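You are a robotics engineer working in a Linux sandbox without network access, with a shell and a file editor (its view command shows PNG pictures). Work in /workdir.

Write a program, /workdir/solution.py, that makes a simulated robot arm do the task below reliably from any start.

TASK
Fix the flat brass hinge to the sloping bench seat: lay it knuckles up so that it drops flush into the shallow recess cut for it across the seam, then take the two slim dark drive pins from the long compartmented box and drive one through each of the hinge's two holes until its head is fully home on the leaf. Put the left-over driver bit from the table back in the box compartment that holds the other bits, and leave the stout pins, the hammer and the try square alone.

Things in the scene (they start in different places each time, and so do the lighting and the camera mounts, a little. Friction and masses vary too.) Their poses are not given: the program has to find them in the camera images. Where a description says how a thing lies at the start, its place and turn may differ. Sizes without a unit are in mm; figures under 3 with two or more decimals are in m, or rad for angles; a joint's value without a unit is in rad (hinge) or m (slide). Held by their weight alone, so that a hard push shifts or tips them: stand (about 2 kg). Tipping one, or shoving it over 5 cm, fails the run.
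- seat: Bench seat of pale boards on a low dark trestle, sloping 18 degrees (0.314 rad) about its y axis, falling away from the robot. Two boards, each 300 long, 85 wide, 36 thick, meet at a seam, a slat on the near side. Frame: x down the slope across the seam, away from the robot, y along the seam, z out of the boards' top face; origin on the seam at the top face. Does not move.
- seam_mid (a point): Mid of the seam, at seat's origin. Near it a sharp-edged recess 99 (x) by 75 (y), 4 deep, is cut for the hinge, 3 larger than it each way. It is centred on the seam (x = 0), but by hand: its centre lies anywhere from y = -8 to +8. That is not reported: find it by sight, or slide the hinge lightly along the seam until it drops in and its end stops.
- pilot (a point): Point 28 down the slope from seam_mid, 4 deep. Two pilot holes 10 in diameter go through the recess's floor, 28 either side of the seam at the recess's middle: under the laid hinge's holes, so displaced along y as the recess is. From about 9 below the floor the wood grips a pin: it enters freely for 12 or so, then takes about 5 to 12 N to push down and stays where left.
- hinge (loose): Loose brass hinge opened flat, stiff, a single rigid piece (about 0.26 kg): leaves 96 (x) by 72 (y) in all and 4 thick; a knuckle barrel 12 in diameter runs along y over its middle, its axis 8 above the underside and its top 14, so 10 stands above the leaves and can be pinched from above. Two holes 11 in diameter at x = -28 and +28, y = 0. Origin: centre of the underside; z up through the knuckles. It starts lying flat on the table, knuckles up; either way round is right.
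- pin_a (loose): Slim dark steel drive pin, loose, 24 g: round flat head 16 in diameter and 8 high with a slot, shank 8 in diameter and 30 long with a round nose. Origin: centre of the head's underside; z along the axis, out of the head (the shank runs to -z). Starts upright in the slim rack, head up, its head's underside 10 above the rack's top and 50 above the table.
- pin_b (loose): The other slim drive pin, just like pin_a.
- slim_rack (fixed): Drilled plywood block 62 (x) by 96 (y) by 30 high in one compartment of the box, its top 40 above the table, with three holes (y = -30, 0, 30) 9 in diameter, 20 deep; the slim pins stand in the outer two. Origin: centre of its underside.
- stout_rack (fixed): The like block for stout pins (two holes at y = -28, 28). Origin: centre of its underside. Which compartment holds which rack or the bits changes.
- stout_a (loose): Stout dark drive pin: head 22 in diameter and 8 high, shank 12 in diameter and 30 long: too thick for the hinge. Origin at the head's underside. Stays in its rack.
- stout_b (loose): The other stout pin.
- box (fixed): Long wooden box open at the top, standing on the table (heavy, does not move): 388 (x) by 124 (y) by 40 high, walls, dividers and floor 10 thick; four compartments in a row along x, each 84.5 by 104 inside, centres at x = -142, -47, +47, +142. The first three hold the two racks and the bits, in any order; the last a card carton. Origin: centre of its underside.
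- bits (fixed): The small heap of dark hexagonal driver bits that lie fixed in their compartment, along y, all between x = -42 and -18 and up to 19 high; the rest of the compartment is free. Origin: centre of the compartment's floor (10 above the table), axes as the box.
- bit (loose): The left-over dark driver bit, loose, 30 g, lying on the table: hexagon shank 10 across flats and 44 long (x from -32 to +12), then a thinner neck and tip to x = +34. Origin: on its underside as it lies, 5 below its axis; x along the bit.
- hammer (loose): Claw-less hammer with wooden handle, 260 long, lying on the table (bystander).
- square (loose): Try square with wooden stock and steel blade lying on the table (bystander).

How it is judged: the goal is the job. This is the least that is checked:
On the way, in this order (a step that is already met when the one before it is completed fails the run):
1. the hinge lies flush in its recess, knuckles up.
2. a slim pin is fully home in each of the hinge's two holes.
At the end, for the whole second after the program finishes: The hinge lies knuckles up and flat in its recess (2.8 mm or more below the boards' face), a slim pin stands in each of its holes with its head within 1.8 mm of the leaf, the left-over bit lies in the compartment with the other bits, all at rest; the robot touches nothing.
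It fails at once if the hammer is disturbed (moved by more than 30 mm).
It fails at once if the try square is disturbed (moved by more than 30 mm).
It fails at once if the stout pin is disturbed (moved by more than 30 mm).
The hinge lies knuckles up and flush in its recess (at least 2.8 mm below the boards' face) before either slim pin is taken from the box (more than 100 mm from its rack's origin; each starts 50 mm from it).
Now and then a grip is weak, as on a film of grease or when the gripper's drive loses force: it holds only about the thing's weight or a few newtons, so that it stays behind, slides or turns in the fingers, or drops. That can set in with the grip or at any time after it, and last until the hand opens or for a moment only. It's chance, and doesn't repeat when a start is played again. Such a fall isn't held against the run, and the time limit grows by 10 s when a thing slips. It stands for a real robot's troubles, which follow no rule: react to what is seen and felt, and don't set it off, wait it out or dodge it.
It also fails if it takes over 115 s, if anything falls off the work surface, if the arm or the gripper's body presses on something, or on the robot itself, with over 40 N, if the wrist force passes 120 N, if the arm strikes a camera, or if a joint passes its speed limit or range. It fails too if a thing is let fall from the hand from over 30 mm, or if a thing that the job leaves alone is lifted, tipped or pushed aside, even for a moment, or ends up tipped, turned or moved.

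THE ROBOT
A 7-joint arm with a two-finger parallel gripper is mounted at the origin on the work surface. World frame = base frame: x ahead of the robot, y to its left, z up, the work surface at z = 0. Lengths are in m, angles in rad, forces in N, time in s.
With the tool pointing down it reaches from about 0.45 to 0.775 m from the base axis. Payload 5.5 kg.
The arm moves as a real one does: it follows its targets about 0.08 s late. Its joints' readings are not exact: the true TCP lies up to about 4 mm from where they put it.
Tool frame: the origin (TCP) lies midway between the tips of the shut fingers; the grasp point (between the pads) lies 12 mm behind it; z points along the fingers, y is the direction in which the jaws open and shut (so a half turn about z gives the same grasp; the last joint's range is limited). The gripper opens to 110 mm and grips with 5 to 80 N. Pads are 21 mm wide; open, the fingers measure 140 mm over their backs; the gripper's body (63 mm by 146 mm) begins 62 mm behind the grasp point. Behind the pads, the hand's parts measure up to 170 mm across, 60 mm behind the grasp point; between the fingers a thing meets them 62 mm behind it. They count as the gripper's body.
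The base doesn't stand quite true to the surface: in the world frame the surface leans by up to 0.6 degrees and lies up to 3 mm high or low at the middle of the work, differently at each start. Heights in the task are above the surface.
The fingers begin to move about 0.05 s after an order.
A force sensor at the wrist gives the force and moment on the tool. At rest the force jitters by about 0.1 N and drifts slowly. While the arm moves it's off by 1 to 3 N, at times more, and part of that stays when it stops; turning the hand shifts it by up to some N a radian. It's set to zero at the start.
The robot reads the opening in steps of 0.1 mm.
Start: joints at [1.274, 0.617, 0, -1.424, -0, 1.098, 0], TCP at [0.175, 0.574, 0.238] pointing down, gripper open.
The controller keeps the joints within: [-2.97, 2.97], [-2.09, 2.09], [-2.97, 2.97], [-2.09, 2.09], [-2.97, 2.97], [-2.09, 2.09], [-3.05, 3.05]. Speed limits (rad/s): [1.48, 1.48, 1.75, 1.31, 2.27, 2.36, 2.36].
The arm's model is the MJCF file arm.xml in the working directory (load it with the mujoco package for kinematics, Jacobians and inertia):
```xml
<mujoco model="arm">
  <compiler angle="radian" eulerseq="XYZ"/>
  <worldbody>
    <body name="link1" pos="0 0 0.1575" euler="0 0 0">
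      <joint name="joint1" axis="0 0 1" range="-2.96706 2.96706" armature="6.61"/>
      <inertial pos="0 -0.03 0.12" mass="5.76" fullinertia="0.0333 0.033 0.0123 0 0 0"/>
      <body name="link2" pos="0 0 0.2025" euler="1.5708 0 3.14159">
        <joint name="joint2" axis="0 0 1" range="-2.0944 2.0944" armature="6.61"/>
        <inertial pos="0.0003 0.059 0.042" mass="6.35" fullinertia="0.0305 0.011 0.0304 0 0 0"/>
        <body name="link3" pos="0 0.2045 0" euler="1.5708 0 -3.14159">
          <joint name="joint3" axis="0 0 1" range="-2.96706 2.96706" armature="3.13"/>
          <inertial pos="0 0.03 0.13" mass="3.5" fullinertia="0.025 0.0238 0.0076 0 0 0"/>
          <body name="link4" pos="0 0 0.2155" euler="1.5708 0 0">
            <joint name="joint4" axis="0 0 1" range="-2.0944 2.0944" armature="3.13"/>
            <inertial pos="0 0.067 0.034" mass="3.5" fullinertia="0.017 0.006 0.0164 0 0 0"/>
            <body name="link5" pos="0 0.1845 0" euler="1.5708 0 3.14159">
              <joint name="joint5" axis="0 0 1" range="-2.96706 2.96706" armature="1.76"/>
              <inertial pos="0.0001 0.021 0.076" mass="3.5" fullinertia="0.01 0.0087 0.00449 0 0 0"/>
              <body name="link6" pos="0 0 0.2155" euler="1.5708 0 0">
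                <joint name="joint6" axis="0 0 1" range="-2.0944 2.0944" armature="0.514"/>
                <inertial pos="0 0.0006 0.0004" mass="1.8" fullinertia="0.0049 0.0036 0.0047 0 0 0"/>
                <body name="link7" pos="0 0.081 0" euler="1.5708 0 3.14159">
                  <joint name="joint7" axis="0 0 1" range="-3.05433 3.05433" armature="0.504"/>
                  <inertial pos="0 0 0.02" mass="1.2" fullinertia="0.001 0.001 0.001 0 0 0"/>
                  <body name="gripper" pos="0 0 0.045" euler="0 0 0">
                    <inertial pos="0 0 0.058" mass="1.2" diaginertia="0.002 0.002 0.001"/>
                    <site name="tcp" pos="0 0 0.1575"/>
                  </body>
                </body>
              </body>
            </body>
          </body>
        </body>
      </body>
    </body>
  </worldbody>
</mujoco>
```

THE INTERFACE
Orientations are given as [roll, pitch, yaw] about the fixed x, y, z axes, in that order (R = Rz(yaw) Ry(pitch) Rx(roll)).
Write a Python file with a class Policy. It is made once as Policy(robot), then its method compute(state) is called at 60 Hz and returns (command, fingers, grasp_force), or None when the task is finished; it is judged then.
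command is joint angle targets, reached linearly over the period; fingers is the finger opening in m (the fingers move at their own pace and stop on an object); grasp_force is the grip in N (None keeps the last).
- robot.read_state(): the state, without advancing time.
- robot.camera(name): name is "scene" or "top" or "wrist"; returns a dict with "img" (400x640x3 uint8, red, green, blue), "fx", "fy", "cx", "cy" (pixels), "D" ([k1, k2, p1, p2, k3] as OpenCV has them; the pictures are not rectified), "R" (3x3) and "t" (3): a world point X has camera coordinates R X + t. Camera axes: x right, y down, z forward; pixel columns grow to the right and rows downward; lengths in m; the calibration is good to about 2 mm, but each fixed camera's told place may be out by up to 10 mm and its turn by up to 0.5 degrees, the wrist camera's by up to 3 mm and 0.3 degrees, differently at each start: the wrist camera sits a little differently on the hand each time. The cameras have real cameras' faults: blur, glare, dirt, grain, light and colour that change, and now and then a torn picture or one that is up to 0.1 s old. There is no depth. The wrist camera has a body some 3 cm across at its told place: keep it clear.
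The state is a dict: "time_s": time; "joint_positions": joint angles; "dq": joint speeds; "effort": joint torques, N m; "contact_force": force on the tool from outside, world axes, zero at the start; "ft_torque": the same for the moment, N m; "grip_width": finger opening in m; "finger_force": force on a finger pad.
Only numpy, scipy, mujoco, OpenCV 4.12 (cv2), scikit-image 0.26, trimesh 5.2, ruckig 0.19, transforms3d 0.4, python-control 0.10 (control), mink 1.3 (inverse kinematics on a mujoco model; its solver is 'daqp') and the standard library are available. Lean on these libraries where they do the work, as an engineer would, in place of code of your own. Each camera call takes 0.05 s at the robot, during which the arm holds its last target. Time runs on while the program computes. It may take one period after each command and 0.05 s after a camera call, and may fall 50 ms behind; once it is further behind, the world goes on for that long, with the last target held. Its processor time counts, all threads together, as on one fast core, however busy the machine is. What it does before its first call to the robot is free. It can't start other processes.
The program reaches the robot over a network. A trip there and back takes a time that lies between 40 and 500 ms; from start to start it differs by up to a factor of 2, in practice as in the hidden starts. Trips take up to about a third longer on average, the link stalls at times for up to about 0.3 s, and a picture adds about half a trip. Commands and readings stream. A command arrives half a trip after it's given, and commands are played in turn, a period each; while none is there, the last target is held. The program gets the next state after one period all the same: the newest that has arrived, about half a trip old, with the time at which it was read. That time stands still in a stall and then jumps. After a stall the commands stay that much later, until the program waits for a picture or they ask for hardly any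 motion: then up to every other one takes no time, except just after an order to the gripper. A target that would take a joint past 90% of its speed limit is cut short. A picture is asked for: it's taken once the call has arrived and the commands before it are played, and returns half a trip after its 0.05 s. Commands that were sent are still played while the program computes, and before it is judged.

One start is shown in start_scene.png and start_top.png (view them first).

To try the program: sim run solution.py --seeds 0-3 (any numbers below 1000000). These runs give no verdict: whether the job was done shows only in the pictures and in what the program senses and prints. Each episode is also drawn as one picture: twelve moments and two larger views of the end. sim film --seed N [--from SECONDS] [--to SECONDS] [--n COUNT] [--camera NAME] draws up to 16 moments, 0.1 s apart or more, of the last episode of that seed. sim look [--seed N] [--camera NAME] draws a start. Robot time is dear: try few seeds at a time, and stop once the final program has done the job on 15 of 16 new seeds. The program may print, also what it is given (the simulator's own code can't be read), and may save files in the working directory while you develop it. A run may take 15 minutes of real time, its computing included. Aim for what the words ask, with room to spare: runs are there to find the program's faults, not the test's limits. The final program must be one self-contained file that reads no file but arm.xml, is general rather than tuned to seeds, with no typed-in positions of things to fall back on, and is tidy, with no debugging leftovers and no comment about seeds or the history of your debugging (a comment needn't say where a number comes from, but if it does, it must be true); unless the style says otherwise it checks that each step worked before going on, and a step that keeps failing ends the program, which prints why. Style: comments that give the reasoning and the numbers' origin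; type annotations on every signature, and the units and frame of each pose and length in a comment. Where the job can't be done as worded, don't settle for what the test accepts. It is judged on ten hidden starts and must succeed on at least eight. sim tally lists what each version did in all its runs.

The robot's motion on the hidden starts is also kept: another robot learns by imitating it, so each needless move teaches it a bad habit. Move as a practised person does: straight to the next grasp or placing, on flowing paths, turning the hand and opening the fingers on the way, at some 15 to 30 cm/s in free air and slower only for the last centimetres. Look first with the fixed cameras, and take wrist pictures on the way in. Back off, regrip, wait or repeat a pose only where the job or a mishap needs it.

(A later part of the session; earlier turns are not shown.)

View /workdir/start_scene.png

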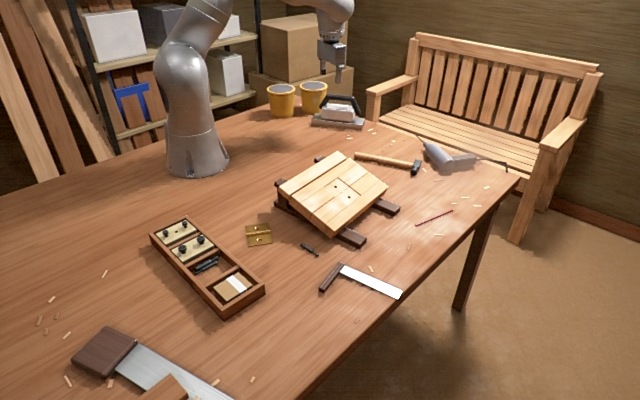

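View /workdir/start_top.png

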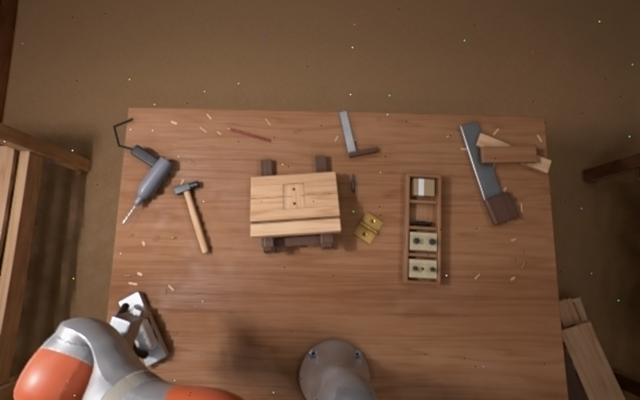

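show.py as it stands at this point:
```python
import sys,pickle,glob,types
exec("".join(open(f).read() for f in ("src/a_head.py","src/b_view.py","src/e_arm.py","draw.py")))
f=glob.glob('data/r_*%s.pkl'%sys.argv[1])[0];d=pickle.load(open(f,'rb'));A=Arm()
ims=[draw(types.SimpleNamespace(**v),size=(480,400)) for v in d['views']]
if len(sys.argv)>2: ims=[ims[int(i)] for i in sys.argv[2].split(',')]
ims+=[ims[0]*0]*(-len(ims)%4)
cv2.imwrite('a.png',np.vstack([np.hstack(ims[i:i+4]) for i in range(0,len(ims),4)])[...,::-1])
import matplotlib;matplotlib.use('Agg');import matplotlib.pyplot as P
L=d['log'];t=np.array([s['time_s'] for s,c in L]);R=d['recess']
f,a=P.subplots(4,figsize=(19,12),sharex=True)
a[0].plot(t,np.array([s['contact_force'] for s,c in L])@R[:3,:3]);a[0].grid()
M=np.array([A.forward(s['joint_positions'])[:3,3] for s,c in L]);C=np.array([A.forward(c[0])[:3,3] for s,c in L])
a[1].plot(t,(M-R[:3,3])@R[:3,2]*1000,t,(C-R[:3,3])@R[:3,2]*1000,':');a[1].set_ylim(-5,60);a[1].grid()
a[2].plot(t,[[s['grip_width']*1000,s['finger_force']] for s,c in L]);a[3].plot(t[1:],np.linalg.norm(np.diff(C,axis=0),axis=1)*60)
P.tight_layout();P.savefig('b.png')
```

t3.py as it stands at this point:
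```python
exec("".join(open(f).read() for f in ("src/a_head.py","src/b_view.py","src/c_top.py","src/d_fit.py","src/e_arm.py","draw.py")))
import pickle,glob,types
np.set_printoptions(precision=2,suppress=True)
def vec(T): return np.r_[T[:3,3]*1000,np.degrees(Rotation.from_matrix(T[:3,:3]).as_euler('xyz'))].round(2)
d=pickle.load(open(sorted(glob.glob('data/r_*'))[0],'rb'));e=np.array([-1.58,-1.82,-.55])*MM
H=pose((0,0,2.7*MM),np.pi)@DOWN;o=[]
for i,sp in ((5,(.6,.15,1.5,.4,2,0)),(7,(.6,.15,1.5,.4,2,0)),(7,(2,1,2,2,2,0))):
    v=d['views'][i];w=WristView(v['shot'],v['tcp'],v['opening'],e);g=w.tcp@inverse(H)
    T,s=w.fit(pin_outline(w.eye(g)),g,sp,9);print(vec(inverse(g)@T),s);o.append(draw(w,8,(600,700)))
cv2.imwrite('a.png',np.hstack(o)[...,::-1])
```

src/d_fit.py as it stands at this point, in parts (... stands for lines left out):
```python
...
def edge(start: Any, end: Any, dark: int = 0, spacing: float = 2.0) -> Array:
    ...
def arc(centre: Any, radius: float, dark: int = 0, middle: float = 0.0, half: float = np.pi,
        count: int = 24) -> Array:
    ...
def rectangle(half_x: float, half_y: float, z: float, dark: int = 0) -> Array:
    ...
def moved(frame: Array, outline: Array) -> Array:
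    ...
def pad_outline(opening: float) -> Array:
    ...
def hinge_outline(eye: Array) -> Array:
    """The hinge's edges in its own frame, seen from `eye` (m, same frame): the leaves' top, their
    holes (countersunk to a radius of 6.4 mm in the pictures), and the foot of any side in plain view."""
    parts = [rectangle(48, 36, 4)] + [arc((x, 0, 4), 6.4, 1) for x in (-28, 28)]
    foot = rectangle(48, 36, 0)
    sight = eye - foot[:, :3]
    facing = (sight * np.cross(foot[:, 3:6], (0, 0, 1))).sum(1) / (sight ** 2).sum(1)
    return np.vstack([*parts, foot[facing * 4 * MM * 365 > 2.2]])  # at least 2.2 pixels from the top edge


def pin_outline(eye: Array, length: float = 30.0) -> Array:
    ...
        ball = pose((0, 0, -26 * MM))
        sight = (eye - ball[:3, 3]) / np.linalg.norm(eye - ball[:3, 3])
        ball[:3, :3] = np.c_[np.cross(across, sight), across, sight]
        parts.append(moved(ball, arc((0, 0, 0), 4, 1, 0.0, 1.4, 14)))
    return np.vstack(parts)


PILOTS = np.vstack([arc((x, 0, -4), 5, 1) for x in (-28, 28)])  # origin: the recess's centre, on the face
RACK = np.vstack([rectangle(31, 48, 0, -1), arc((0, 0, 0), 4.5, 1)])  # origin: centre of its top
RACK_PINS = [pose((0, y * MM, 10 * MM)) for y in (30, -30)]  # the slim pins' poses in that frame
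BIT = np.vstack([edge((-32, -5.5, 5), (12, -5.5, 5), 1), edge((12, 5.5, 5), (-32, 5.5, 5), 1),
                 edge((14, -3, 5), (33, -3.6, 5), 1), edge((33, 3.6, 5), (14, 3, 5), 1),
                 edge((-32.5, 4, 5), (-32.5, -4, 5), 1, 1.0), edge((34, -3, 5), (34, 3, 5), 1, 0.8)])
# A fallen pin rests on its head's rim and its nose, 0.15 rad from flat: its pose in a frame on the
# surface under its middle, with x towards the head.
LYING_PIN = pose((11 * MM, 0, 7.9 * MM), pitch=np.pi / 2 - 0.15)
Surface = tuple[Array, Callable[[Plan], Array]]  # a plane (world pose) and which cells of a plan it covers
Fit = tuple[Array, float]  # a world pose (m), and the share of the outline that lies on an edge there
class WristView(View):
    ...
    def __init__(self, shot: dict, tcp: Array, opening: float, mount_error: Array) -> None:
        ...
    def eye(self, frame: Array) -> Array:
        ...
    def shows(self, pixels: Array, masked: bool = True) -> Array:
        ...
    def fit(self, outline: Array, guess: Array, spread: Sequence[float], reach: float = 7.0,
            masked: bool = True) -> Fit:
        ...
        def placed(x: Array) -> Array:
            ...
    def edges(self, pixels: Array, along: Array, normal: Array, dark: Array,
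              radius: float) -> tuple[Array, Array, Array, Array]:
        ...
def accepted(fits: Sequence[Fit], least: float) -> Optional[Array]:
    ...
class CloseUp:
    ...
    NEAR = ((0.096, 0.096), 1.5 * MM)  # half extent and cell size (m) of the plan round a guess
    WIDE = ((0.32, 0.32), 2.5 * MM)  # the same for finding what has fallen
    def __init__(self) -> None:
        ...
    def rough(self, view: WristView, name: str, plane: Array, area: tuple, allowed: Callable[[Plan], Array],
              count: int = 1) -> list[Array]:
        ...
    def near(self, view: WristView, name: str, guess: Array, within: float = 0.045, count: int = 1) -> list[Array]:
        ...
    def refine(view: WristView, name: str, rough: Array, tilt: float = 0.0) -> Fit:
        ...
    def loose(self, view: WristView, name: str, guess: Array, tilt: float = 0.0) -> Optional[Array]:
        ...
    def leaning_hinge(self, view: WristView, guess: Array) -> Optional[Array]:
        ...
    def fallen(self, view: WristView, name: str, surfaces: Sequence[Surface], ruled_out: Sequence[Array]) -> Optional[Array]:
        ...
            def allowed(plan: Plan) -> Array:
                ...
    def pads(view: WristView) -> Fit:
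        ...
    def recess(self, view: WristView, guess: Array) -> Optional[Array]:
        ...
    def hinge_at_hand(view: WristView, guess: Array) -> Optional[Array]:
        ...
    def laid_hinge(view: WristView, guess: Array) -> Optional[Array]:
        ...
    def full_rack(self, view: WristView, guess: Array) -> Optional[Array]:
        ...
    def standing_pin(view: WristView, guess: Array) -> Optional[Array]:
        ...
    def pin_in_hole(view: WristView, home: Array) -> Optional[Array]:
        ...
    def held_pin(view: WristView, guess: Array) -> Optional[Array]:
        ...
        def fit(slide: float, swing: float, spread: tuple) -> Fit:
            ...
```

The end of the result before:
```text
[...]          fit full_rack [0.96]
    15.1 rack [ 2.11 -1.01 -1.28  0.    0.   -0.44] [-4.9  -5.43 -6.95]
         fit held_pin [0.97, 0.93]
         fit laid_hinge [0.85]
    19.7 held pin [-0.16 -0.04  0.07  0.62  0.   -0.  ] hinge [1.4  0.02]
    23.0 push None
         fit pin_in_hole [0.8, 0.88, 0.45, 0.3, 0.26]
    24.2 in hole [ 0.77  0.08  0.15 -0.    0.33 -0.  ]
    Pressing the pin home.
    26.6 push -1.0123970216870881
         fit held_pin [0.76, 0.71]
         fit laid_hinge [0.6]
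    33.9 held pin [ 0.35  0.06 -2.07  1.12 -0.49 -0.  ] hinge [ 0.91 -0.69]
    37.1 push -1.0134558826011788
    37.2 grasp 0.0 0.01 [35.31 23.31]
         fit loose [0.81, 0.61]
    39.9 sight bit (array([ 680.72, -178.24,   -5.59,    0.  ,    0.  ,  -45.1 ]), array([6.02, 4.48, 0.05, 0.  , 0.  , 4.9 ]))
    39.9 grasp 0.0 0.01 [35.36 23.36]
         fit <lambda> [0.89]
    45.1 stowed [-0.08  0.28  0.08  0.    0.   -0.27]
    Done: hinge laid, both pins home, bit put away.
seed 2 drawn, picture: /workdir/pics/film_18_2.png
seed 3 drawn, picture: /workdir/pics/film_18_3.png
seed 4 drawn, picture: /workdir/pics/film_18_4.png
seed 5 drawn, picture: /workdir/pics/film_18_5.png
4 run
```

```bash
cd /workdir; python show.py 722373; cp b.png c.png; python show.py 723201
```

View /workdir/a.png

View /workdir/c.png

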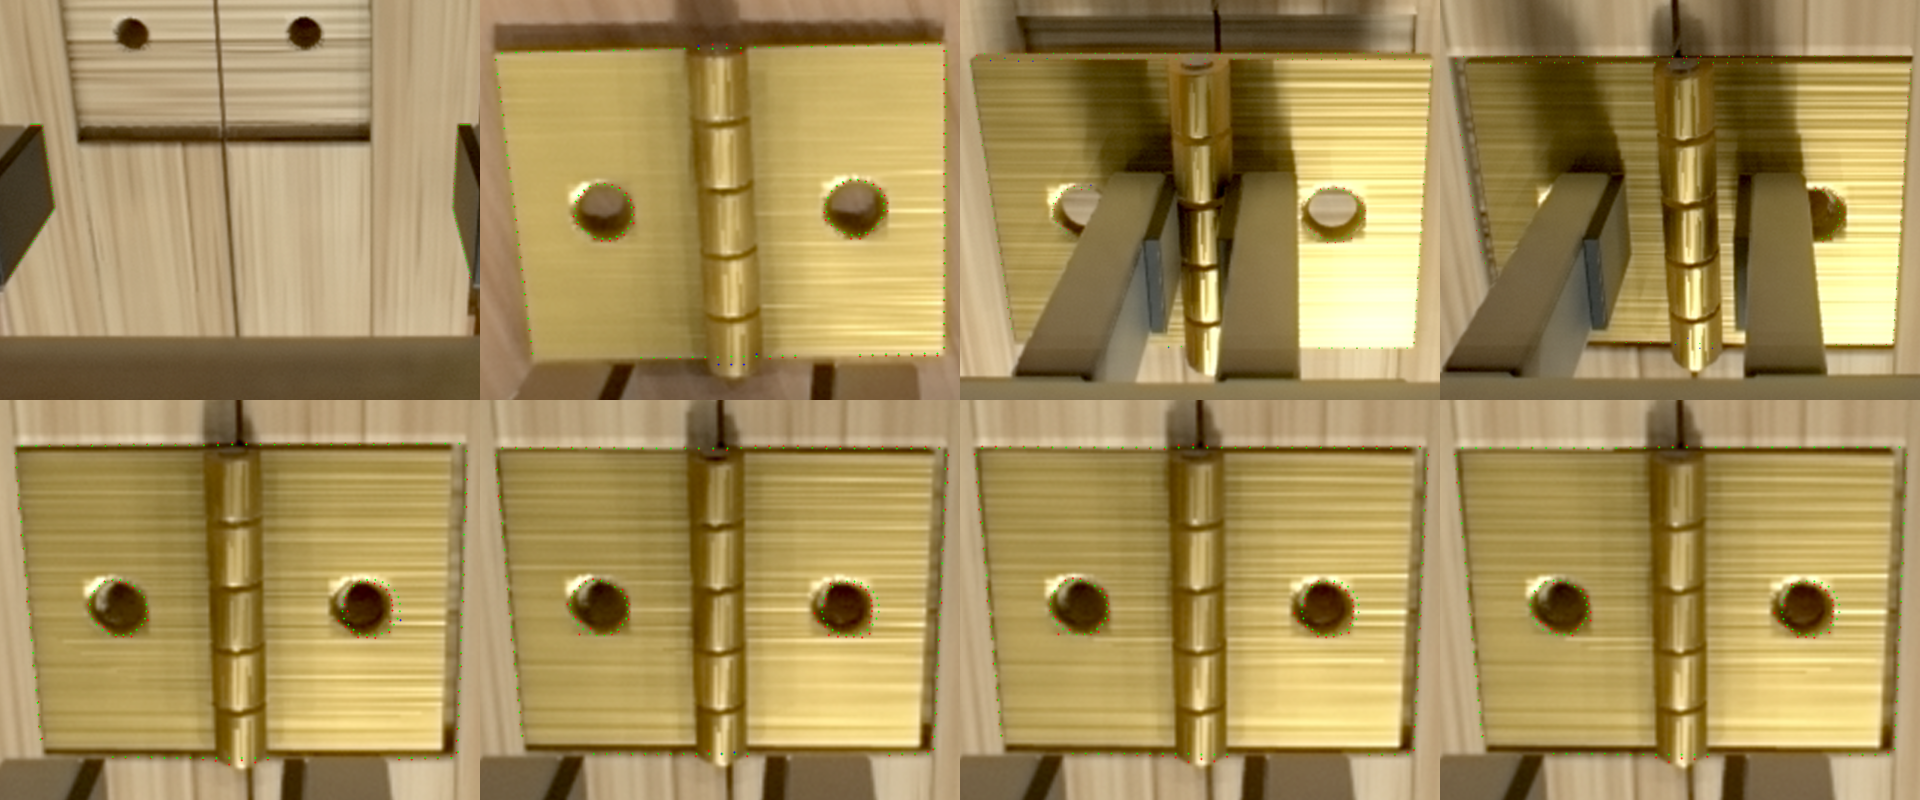

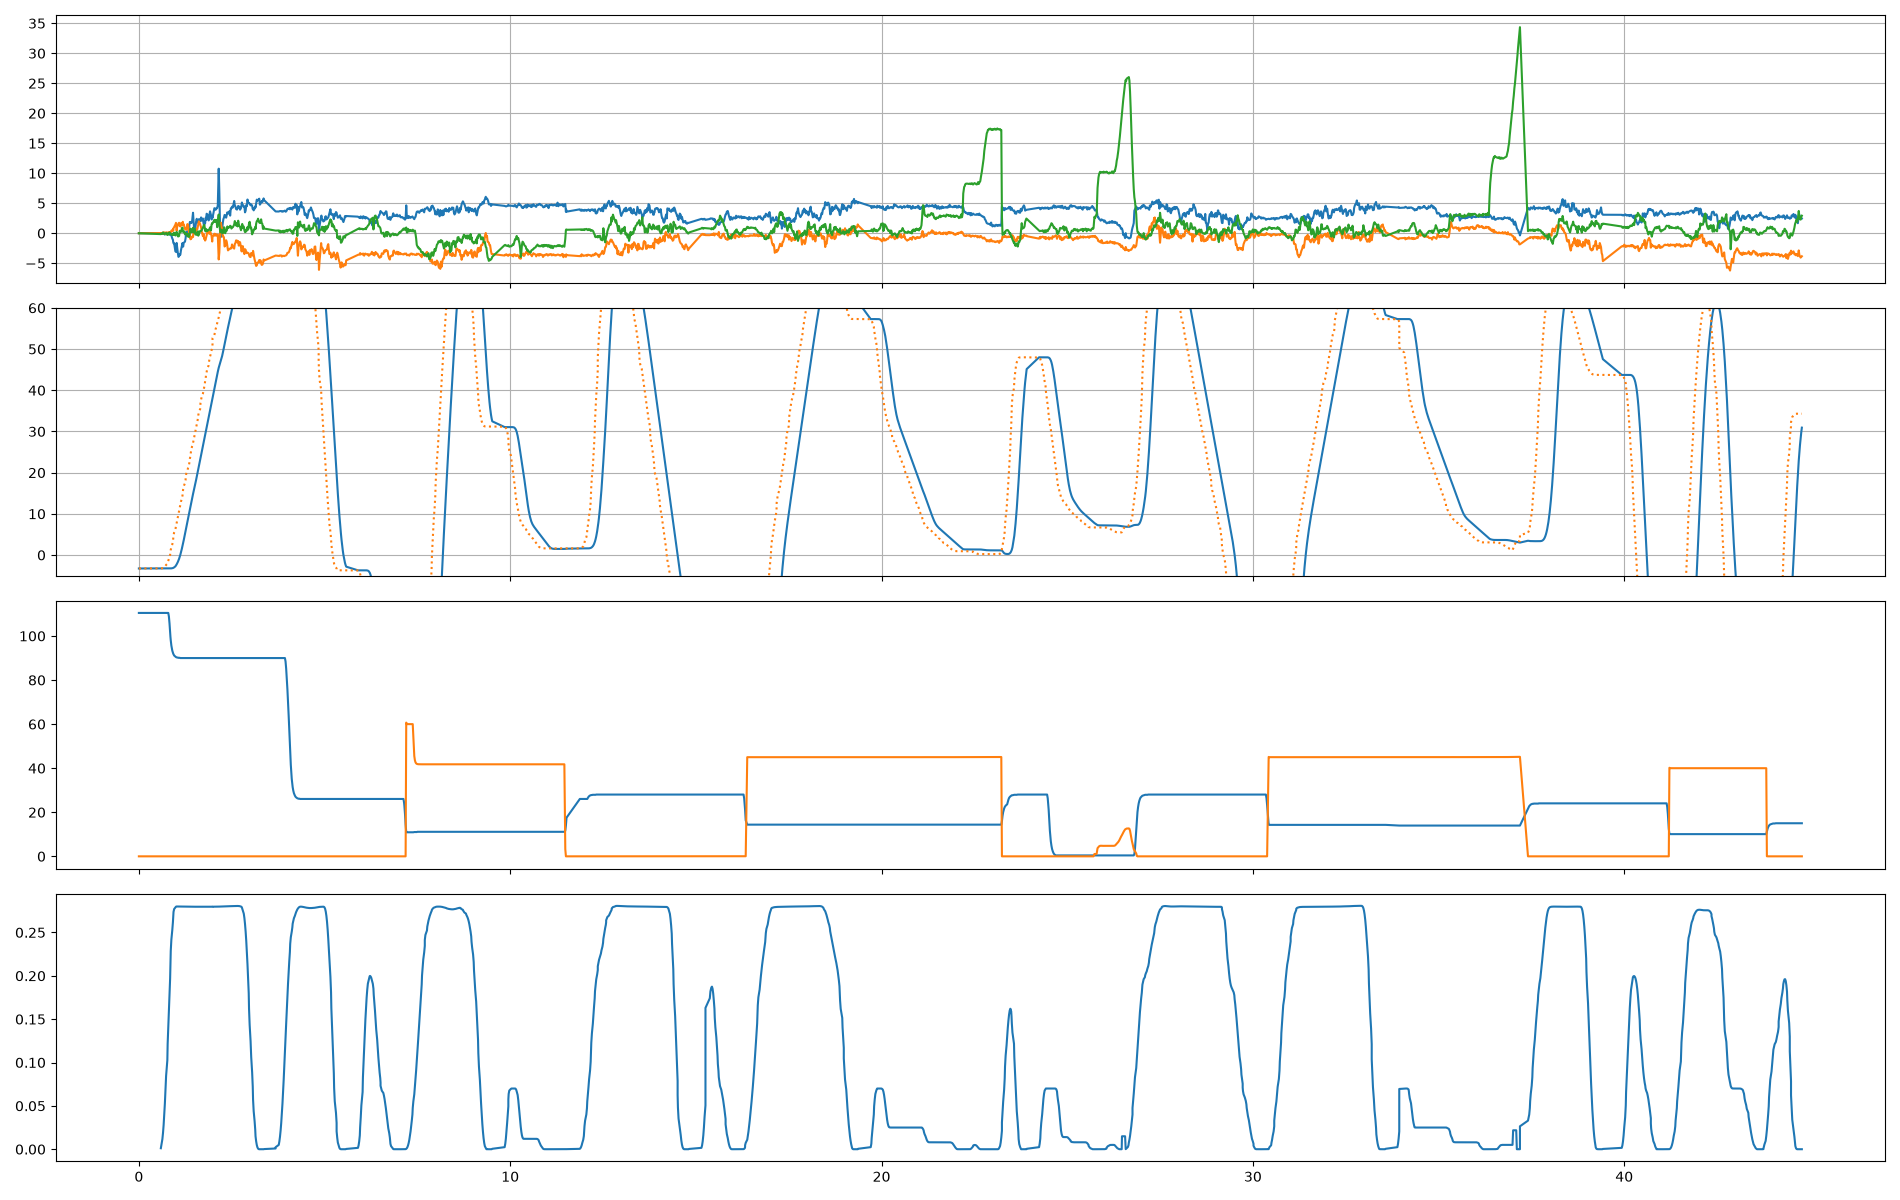

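```bash
cd /workdir; python - <<'E'
def sub(f,a,b):
    s=open(f).read(); assert a in s,(f,a); open(f,'w').write(s.replace(a,b))
f='src/d_fit.py'
sub(f,'''    parts = [rectangle(48, 36, 4)] + [arc((x, 0, 4), 6.4, 1) for x in (-28, 28)]
''','')
sub(f,'''holes (countersunk to a radius of 6.4 mm in the pictures), and''','holes, and')
sub(f,"np.vstack([*parts, foot[","np.vstack([rectangle(48, 36, 4), HOLES, foot[")
sub(f,'''PILOTS = np.vstack([arc((x, 0, -4), 5, 1) for x in (-28, 28)])  # origin: the recess's centre, on the face
''','''# Origin: the recess's centre, on the face. The holes look 0.08 mm further out than they are: without
# that allowance the floor is seen 0.6 mm above where it is felt.
PILOTS = np.vstack([arc((x, 0, -4), 5, 1) for x in (-28.08, 28.08)])
HOLES = np.vstack([arc((x, 0, 4), 6.4, 1) for x in (-28, 28)])  # the hinge's, as countersunk in the pictures
# In the recess the hinge is brighter than the gap round it, which tells its edges from the recess's.
LAID_HINGE = np.vstack([rectangle(48, 36, 4, -1), HOLES])
''')
E
cat > t4.py <<'E'
exec("".join(open(f).read() for f in ("src/a_head.py","src/b_view.py","src/c_top.py","src/d_fit.py","src/e_arm.py","draw.py")))
import pickle,glob,types
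np.set_printoptions(precision=2,suppress=True,linewidth=160)
def vec(T): return np.r_[T[:3,3]*1000,np.degrees(Rotation.from_matrix(T[:3,:3]).as_euler('xyz'))].round(2)
C=CloseUp();A=Arm();o=[];accepted=lambda f,l:f[0][0]
import matplotlib;matplotlib.use('Agg');import matplotlib.pyplot as P
fig,ax=P.subplots(3,4,figsize=(19,11));ax=list(ax.ravel())
for f in sorted(glob.glob('data/r_*')):
    d=pickle.load(open(f,'rb'));mk=lambda i,e:WristView(d['views'][i]['shot'],d['views'][i]['tcp'],d['views'][i]['opening'],e)
    v=mk(0,np.zeros(3));e=-apply(inverse(v.tcp),C.pads(v)[0][:3,3]);R=C.recess(mk(0,e),d['recess']);L=R@pose((0,0,-.004));print(f)
    for i in range(3,len(d['views'])):
        v=mk(i,e);p=apply(inverse(R),v.tcp[:3,3])
        if np.hypot(*p[:2])>.04: continue
        T,s=v.fit(LAID_HINGE,L,(1.5,1.5,.5,.4,.4,1),7);T2,s2=mk(i,e).fit(LAID_HINGE,L,(1.5,1.5,2,2,2,1),7)
        print(i,(p*1000).round(),vec(inverse(L)@T),round(s,2),'|',vec(inverse(L)@T2),round(s2,2))
        if i in(3,5):o.append(draw(v,size=(480,400)))
    M=np.array([apply(inverse(R),A.forward(s['joint_positions'])[:3,3]) for s,c in d['log']]);F=np.array([s['contact_force'] for s,c in d['log']])@R[:3,:3];W=np.array([s['grip_width'] for s,c in d['log']])
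    for x in(.028,-.028):
        k=(np.hypot(M[:,0]-x,M[:,1])<.005)&(abs(W-.0145)<.002)&(M[:,2]<.05)
        if k.any(): a=ax.pop(0);a.plot(M[k,2]*1000,F[k]-F[k][:8].mean(0));a.set_title(f[-10:]);a.grid()
o+=[o[0]*0]*(-len(o)%4)
cv2.imwrite('a.png',np.vstack([np.hstack(o[i:i+4]) for i in range(0,len(o),4)])[...,::-1]);P.tight_layout();P.savefig('b.png')
E
python t4.py
```

View /workdir/a.png

View /workdir/b.png

```text
data/r_1799216853840.pkl
3 [0. 1. 0.] [-2.29 -0.31  0.01  0.02  0.09 -0.  ] 0.62 | [-1.96 -0.16 -0.31  0.32  0.44  0.15] 0.6
5 [29.  1. 56.] [ 1.32 -0.13 -0.04 -0.1   0.33  0.04] 0.78 | [ 1.13 -0.09 -0.29 -0.19  0.76  0.11] 0.81
6 [30.  0.  0.] [ 1.36  0.44 -0.08  0.01  0.06  0.42] 0.47 | [ 1.07  0.62 -0.35  0.26  0.43  0.35] 0.45
7 [-27.   1.  56.] [1.75 0.91 0.01 0.02 0.01 0.07] 0.69 | [ 1.74  0.91 -0.01  0.14  0.08  0.07] 0.7
8 [-27.   1.   5.] [1.52 0.8  0.08 0.01 0.09 0.12] 0.57 | [ 1.53  0.74 -0.03  0.79  0.34  0.16] 0.55
data/r_1799216853904.pkl
3 [ 0. -1.  2.] [ 0.82 -0.27 -0.01  0.35  0.07  0.11] 0.81 | [ 0.83 -0.29  0.07  0.61  0.15  0.12] 0.82
5 [28. -0. 59.] [ 0.65 -0.1   0.02 -0.   -0.14 -0.09] 0.8 | [ 0.74 -0.12  0.16 -0.   -0.28 -0.1 ] 0.81
6 [28.  0.  2.] [ 0.42 -0.34  0.16 -0.02 -0.06 -0.2 ] 0.51 | [ 0.62 -0.38  0.54 -0.29 -0.06 -0.14] 0.51
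7 [-28.  -0.  59.] [ 0.96  0.01 -0.06  0.14 -0.26 -0.2 ] 0.73 | [ 0.96 -0.02  0.02  0.54 -0.56 -0.25] 0.74
8 [-28.   1.   5.] [ 0.59 -0.35  0.21  0.07 -0.17 -0.08] 0.67 | [ 0.69 -0.41  0.62  0.15 -0.31 -0.09] 0.66
data/r_1799217722373.pkl
3 [ 0. -1.  2.] [ 1.05 -0.36 -0.37  0.22  0.12 -0.02] 0.79 | [ 1.06  0.11 -0.54  1.59 -0.14 -0.06] 0.85
5 [28. -0. 58.] [ 1.28 -0.27 -0.    0.04  0.14 -0.  ] 0.67 | [ 1.33 -0.27 -0.01  0.42  0.43 -0.01] 0.68
6 [28. -0. 49.] [ 1.41 -0.35 -0.08  0.06  0.24 -0.02] 0.61 | [ 1.22 -0.2  -0.76  0.6   0.72 -0.15] 0.63
7 [-28.  -0.  58.] [ 1.09 -0.28 -0.05  0.04 -0.03 -0.1 ] 0.65 | [ 1.04 -0.28 -0.27  0.47 -0.12 -0.12] 0.66
data/r_1799217722636.pkl
3 [ 0. -1.  2.] [ 1.31 -0.43 -0.53  0.41  0.21  0.24] 0.85 | [ 1.37 -0.13 -0.96  0.85  0.23  0.26] 0.85
5 [28. -0. 58.] [ 1.36 -0.72 -0.28  0.01 -0.15 -0.01] 0.72 | [ 0.91 -0.61 -1.19  0.09 -0.17 -0.01] 0.72
6 [-28.  -0.  58.] [ 1.39 -0.84 -0.11 -0.07 -0.02  0.08] 0.7 | [ 1.32 -0.76 -0.36 -1.06 -0.24  0.08] 0.68
data/r_1799217722646.pkl
3 [-0. -0.  1.] [ 1.04 -0.21 -0.03  0.01 -0.12 -0.11] 0.58 | [ 0.83  0.26 -0.92  0.66 -0.45 -0.25] 0.65
5 [28. -0. 58.] [ 1.48 -0.13  0.03  0.02  0.   -0.35] 0.64 | [ 0.03 -0.16 -0.73  0.04 -1.4  -0.3 ] 0.69
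6 [-28.  -0.  58.] [ 1.63 -0.08  0.07  0.02 -0.06 -0.23] 0.58 | [ 1.84 -0.11  0.62 -0.23 -0.19 -0.24] 0.61
7 [-28.  -0.  49.] [ 1.61 -0.16  0.15  0.05 -0.05 -0.25] 0.56 | [ 1.69 -0.22  0.63  0.21 -0.22 -0.25] 0.57
data/r_1799217723201.pkl
3 [-0. -0.  1.] [-1.87  0.16 -0.22  0.27  0.21  0.14] 0.81 | [-1.8   0.25 -0.32  0.46  0.68  0.25] 0.79
4 [-0. -0. 96.] [ 1.71 -0.25 -0.1   0.07  0.11 -0.  ] 0.69 | [ 1.51  0.1  -1.2   1.27  0.54  0.11] 0.76
5 [  1.  -7. 100.] [ 1.03 -0.18 -0.11  0.29  0.08 -0.28] 0.9 | [ 1.05 -0.02 -0.65  1.09  0.58 -0.06] 0.89
6 [  1.  -6. 100.] [ 0.95 -0.3  -0.2   0.2   0.07 -0.39] 0.89 | [ 1.02 -0.   -1.01  0.89  0.62 -0.24] 0.89
7 [ 1. -6. 99.] [ 0.88 -0.35 -0.22  0.21  0.06 -0.38] 0.89 | [ 0.96  0.   -1.12  0.9   0.48 -0.3 ] 0.87
```

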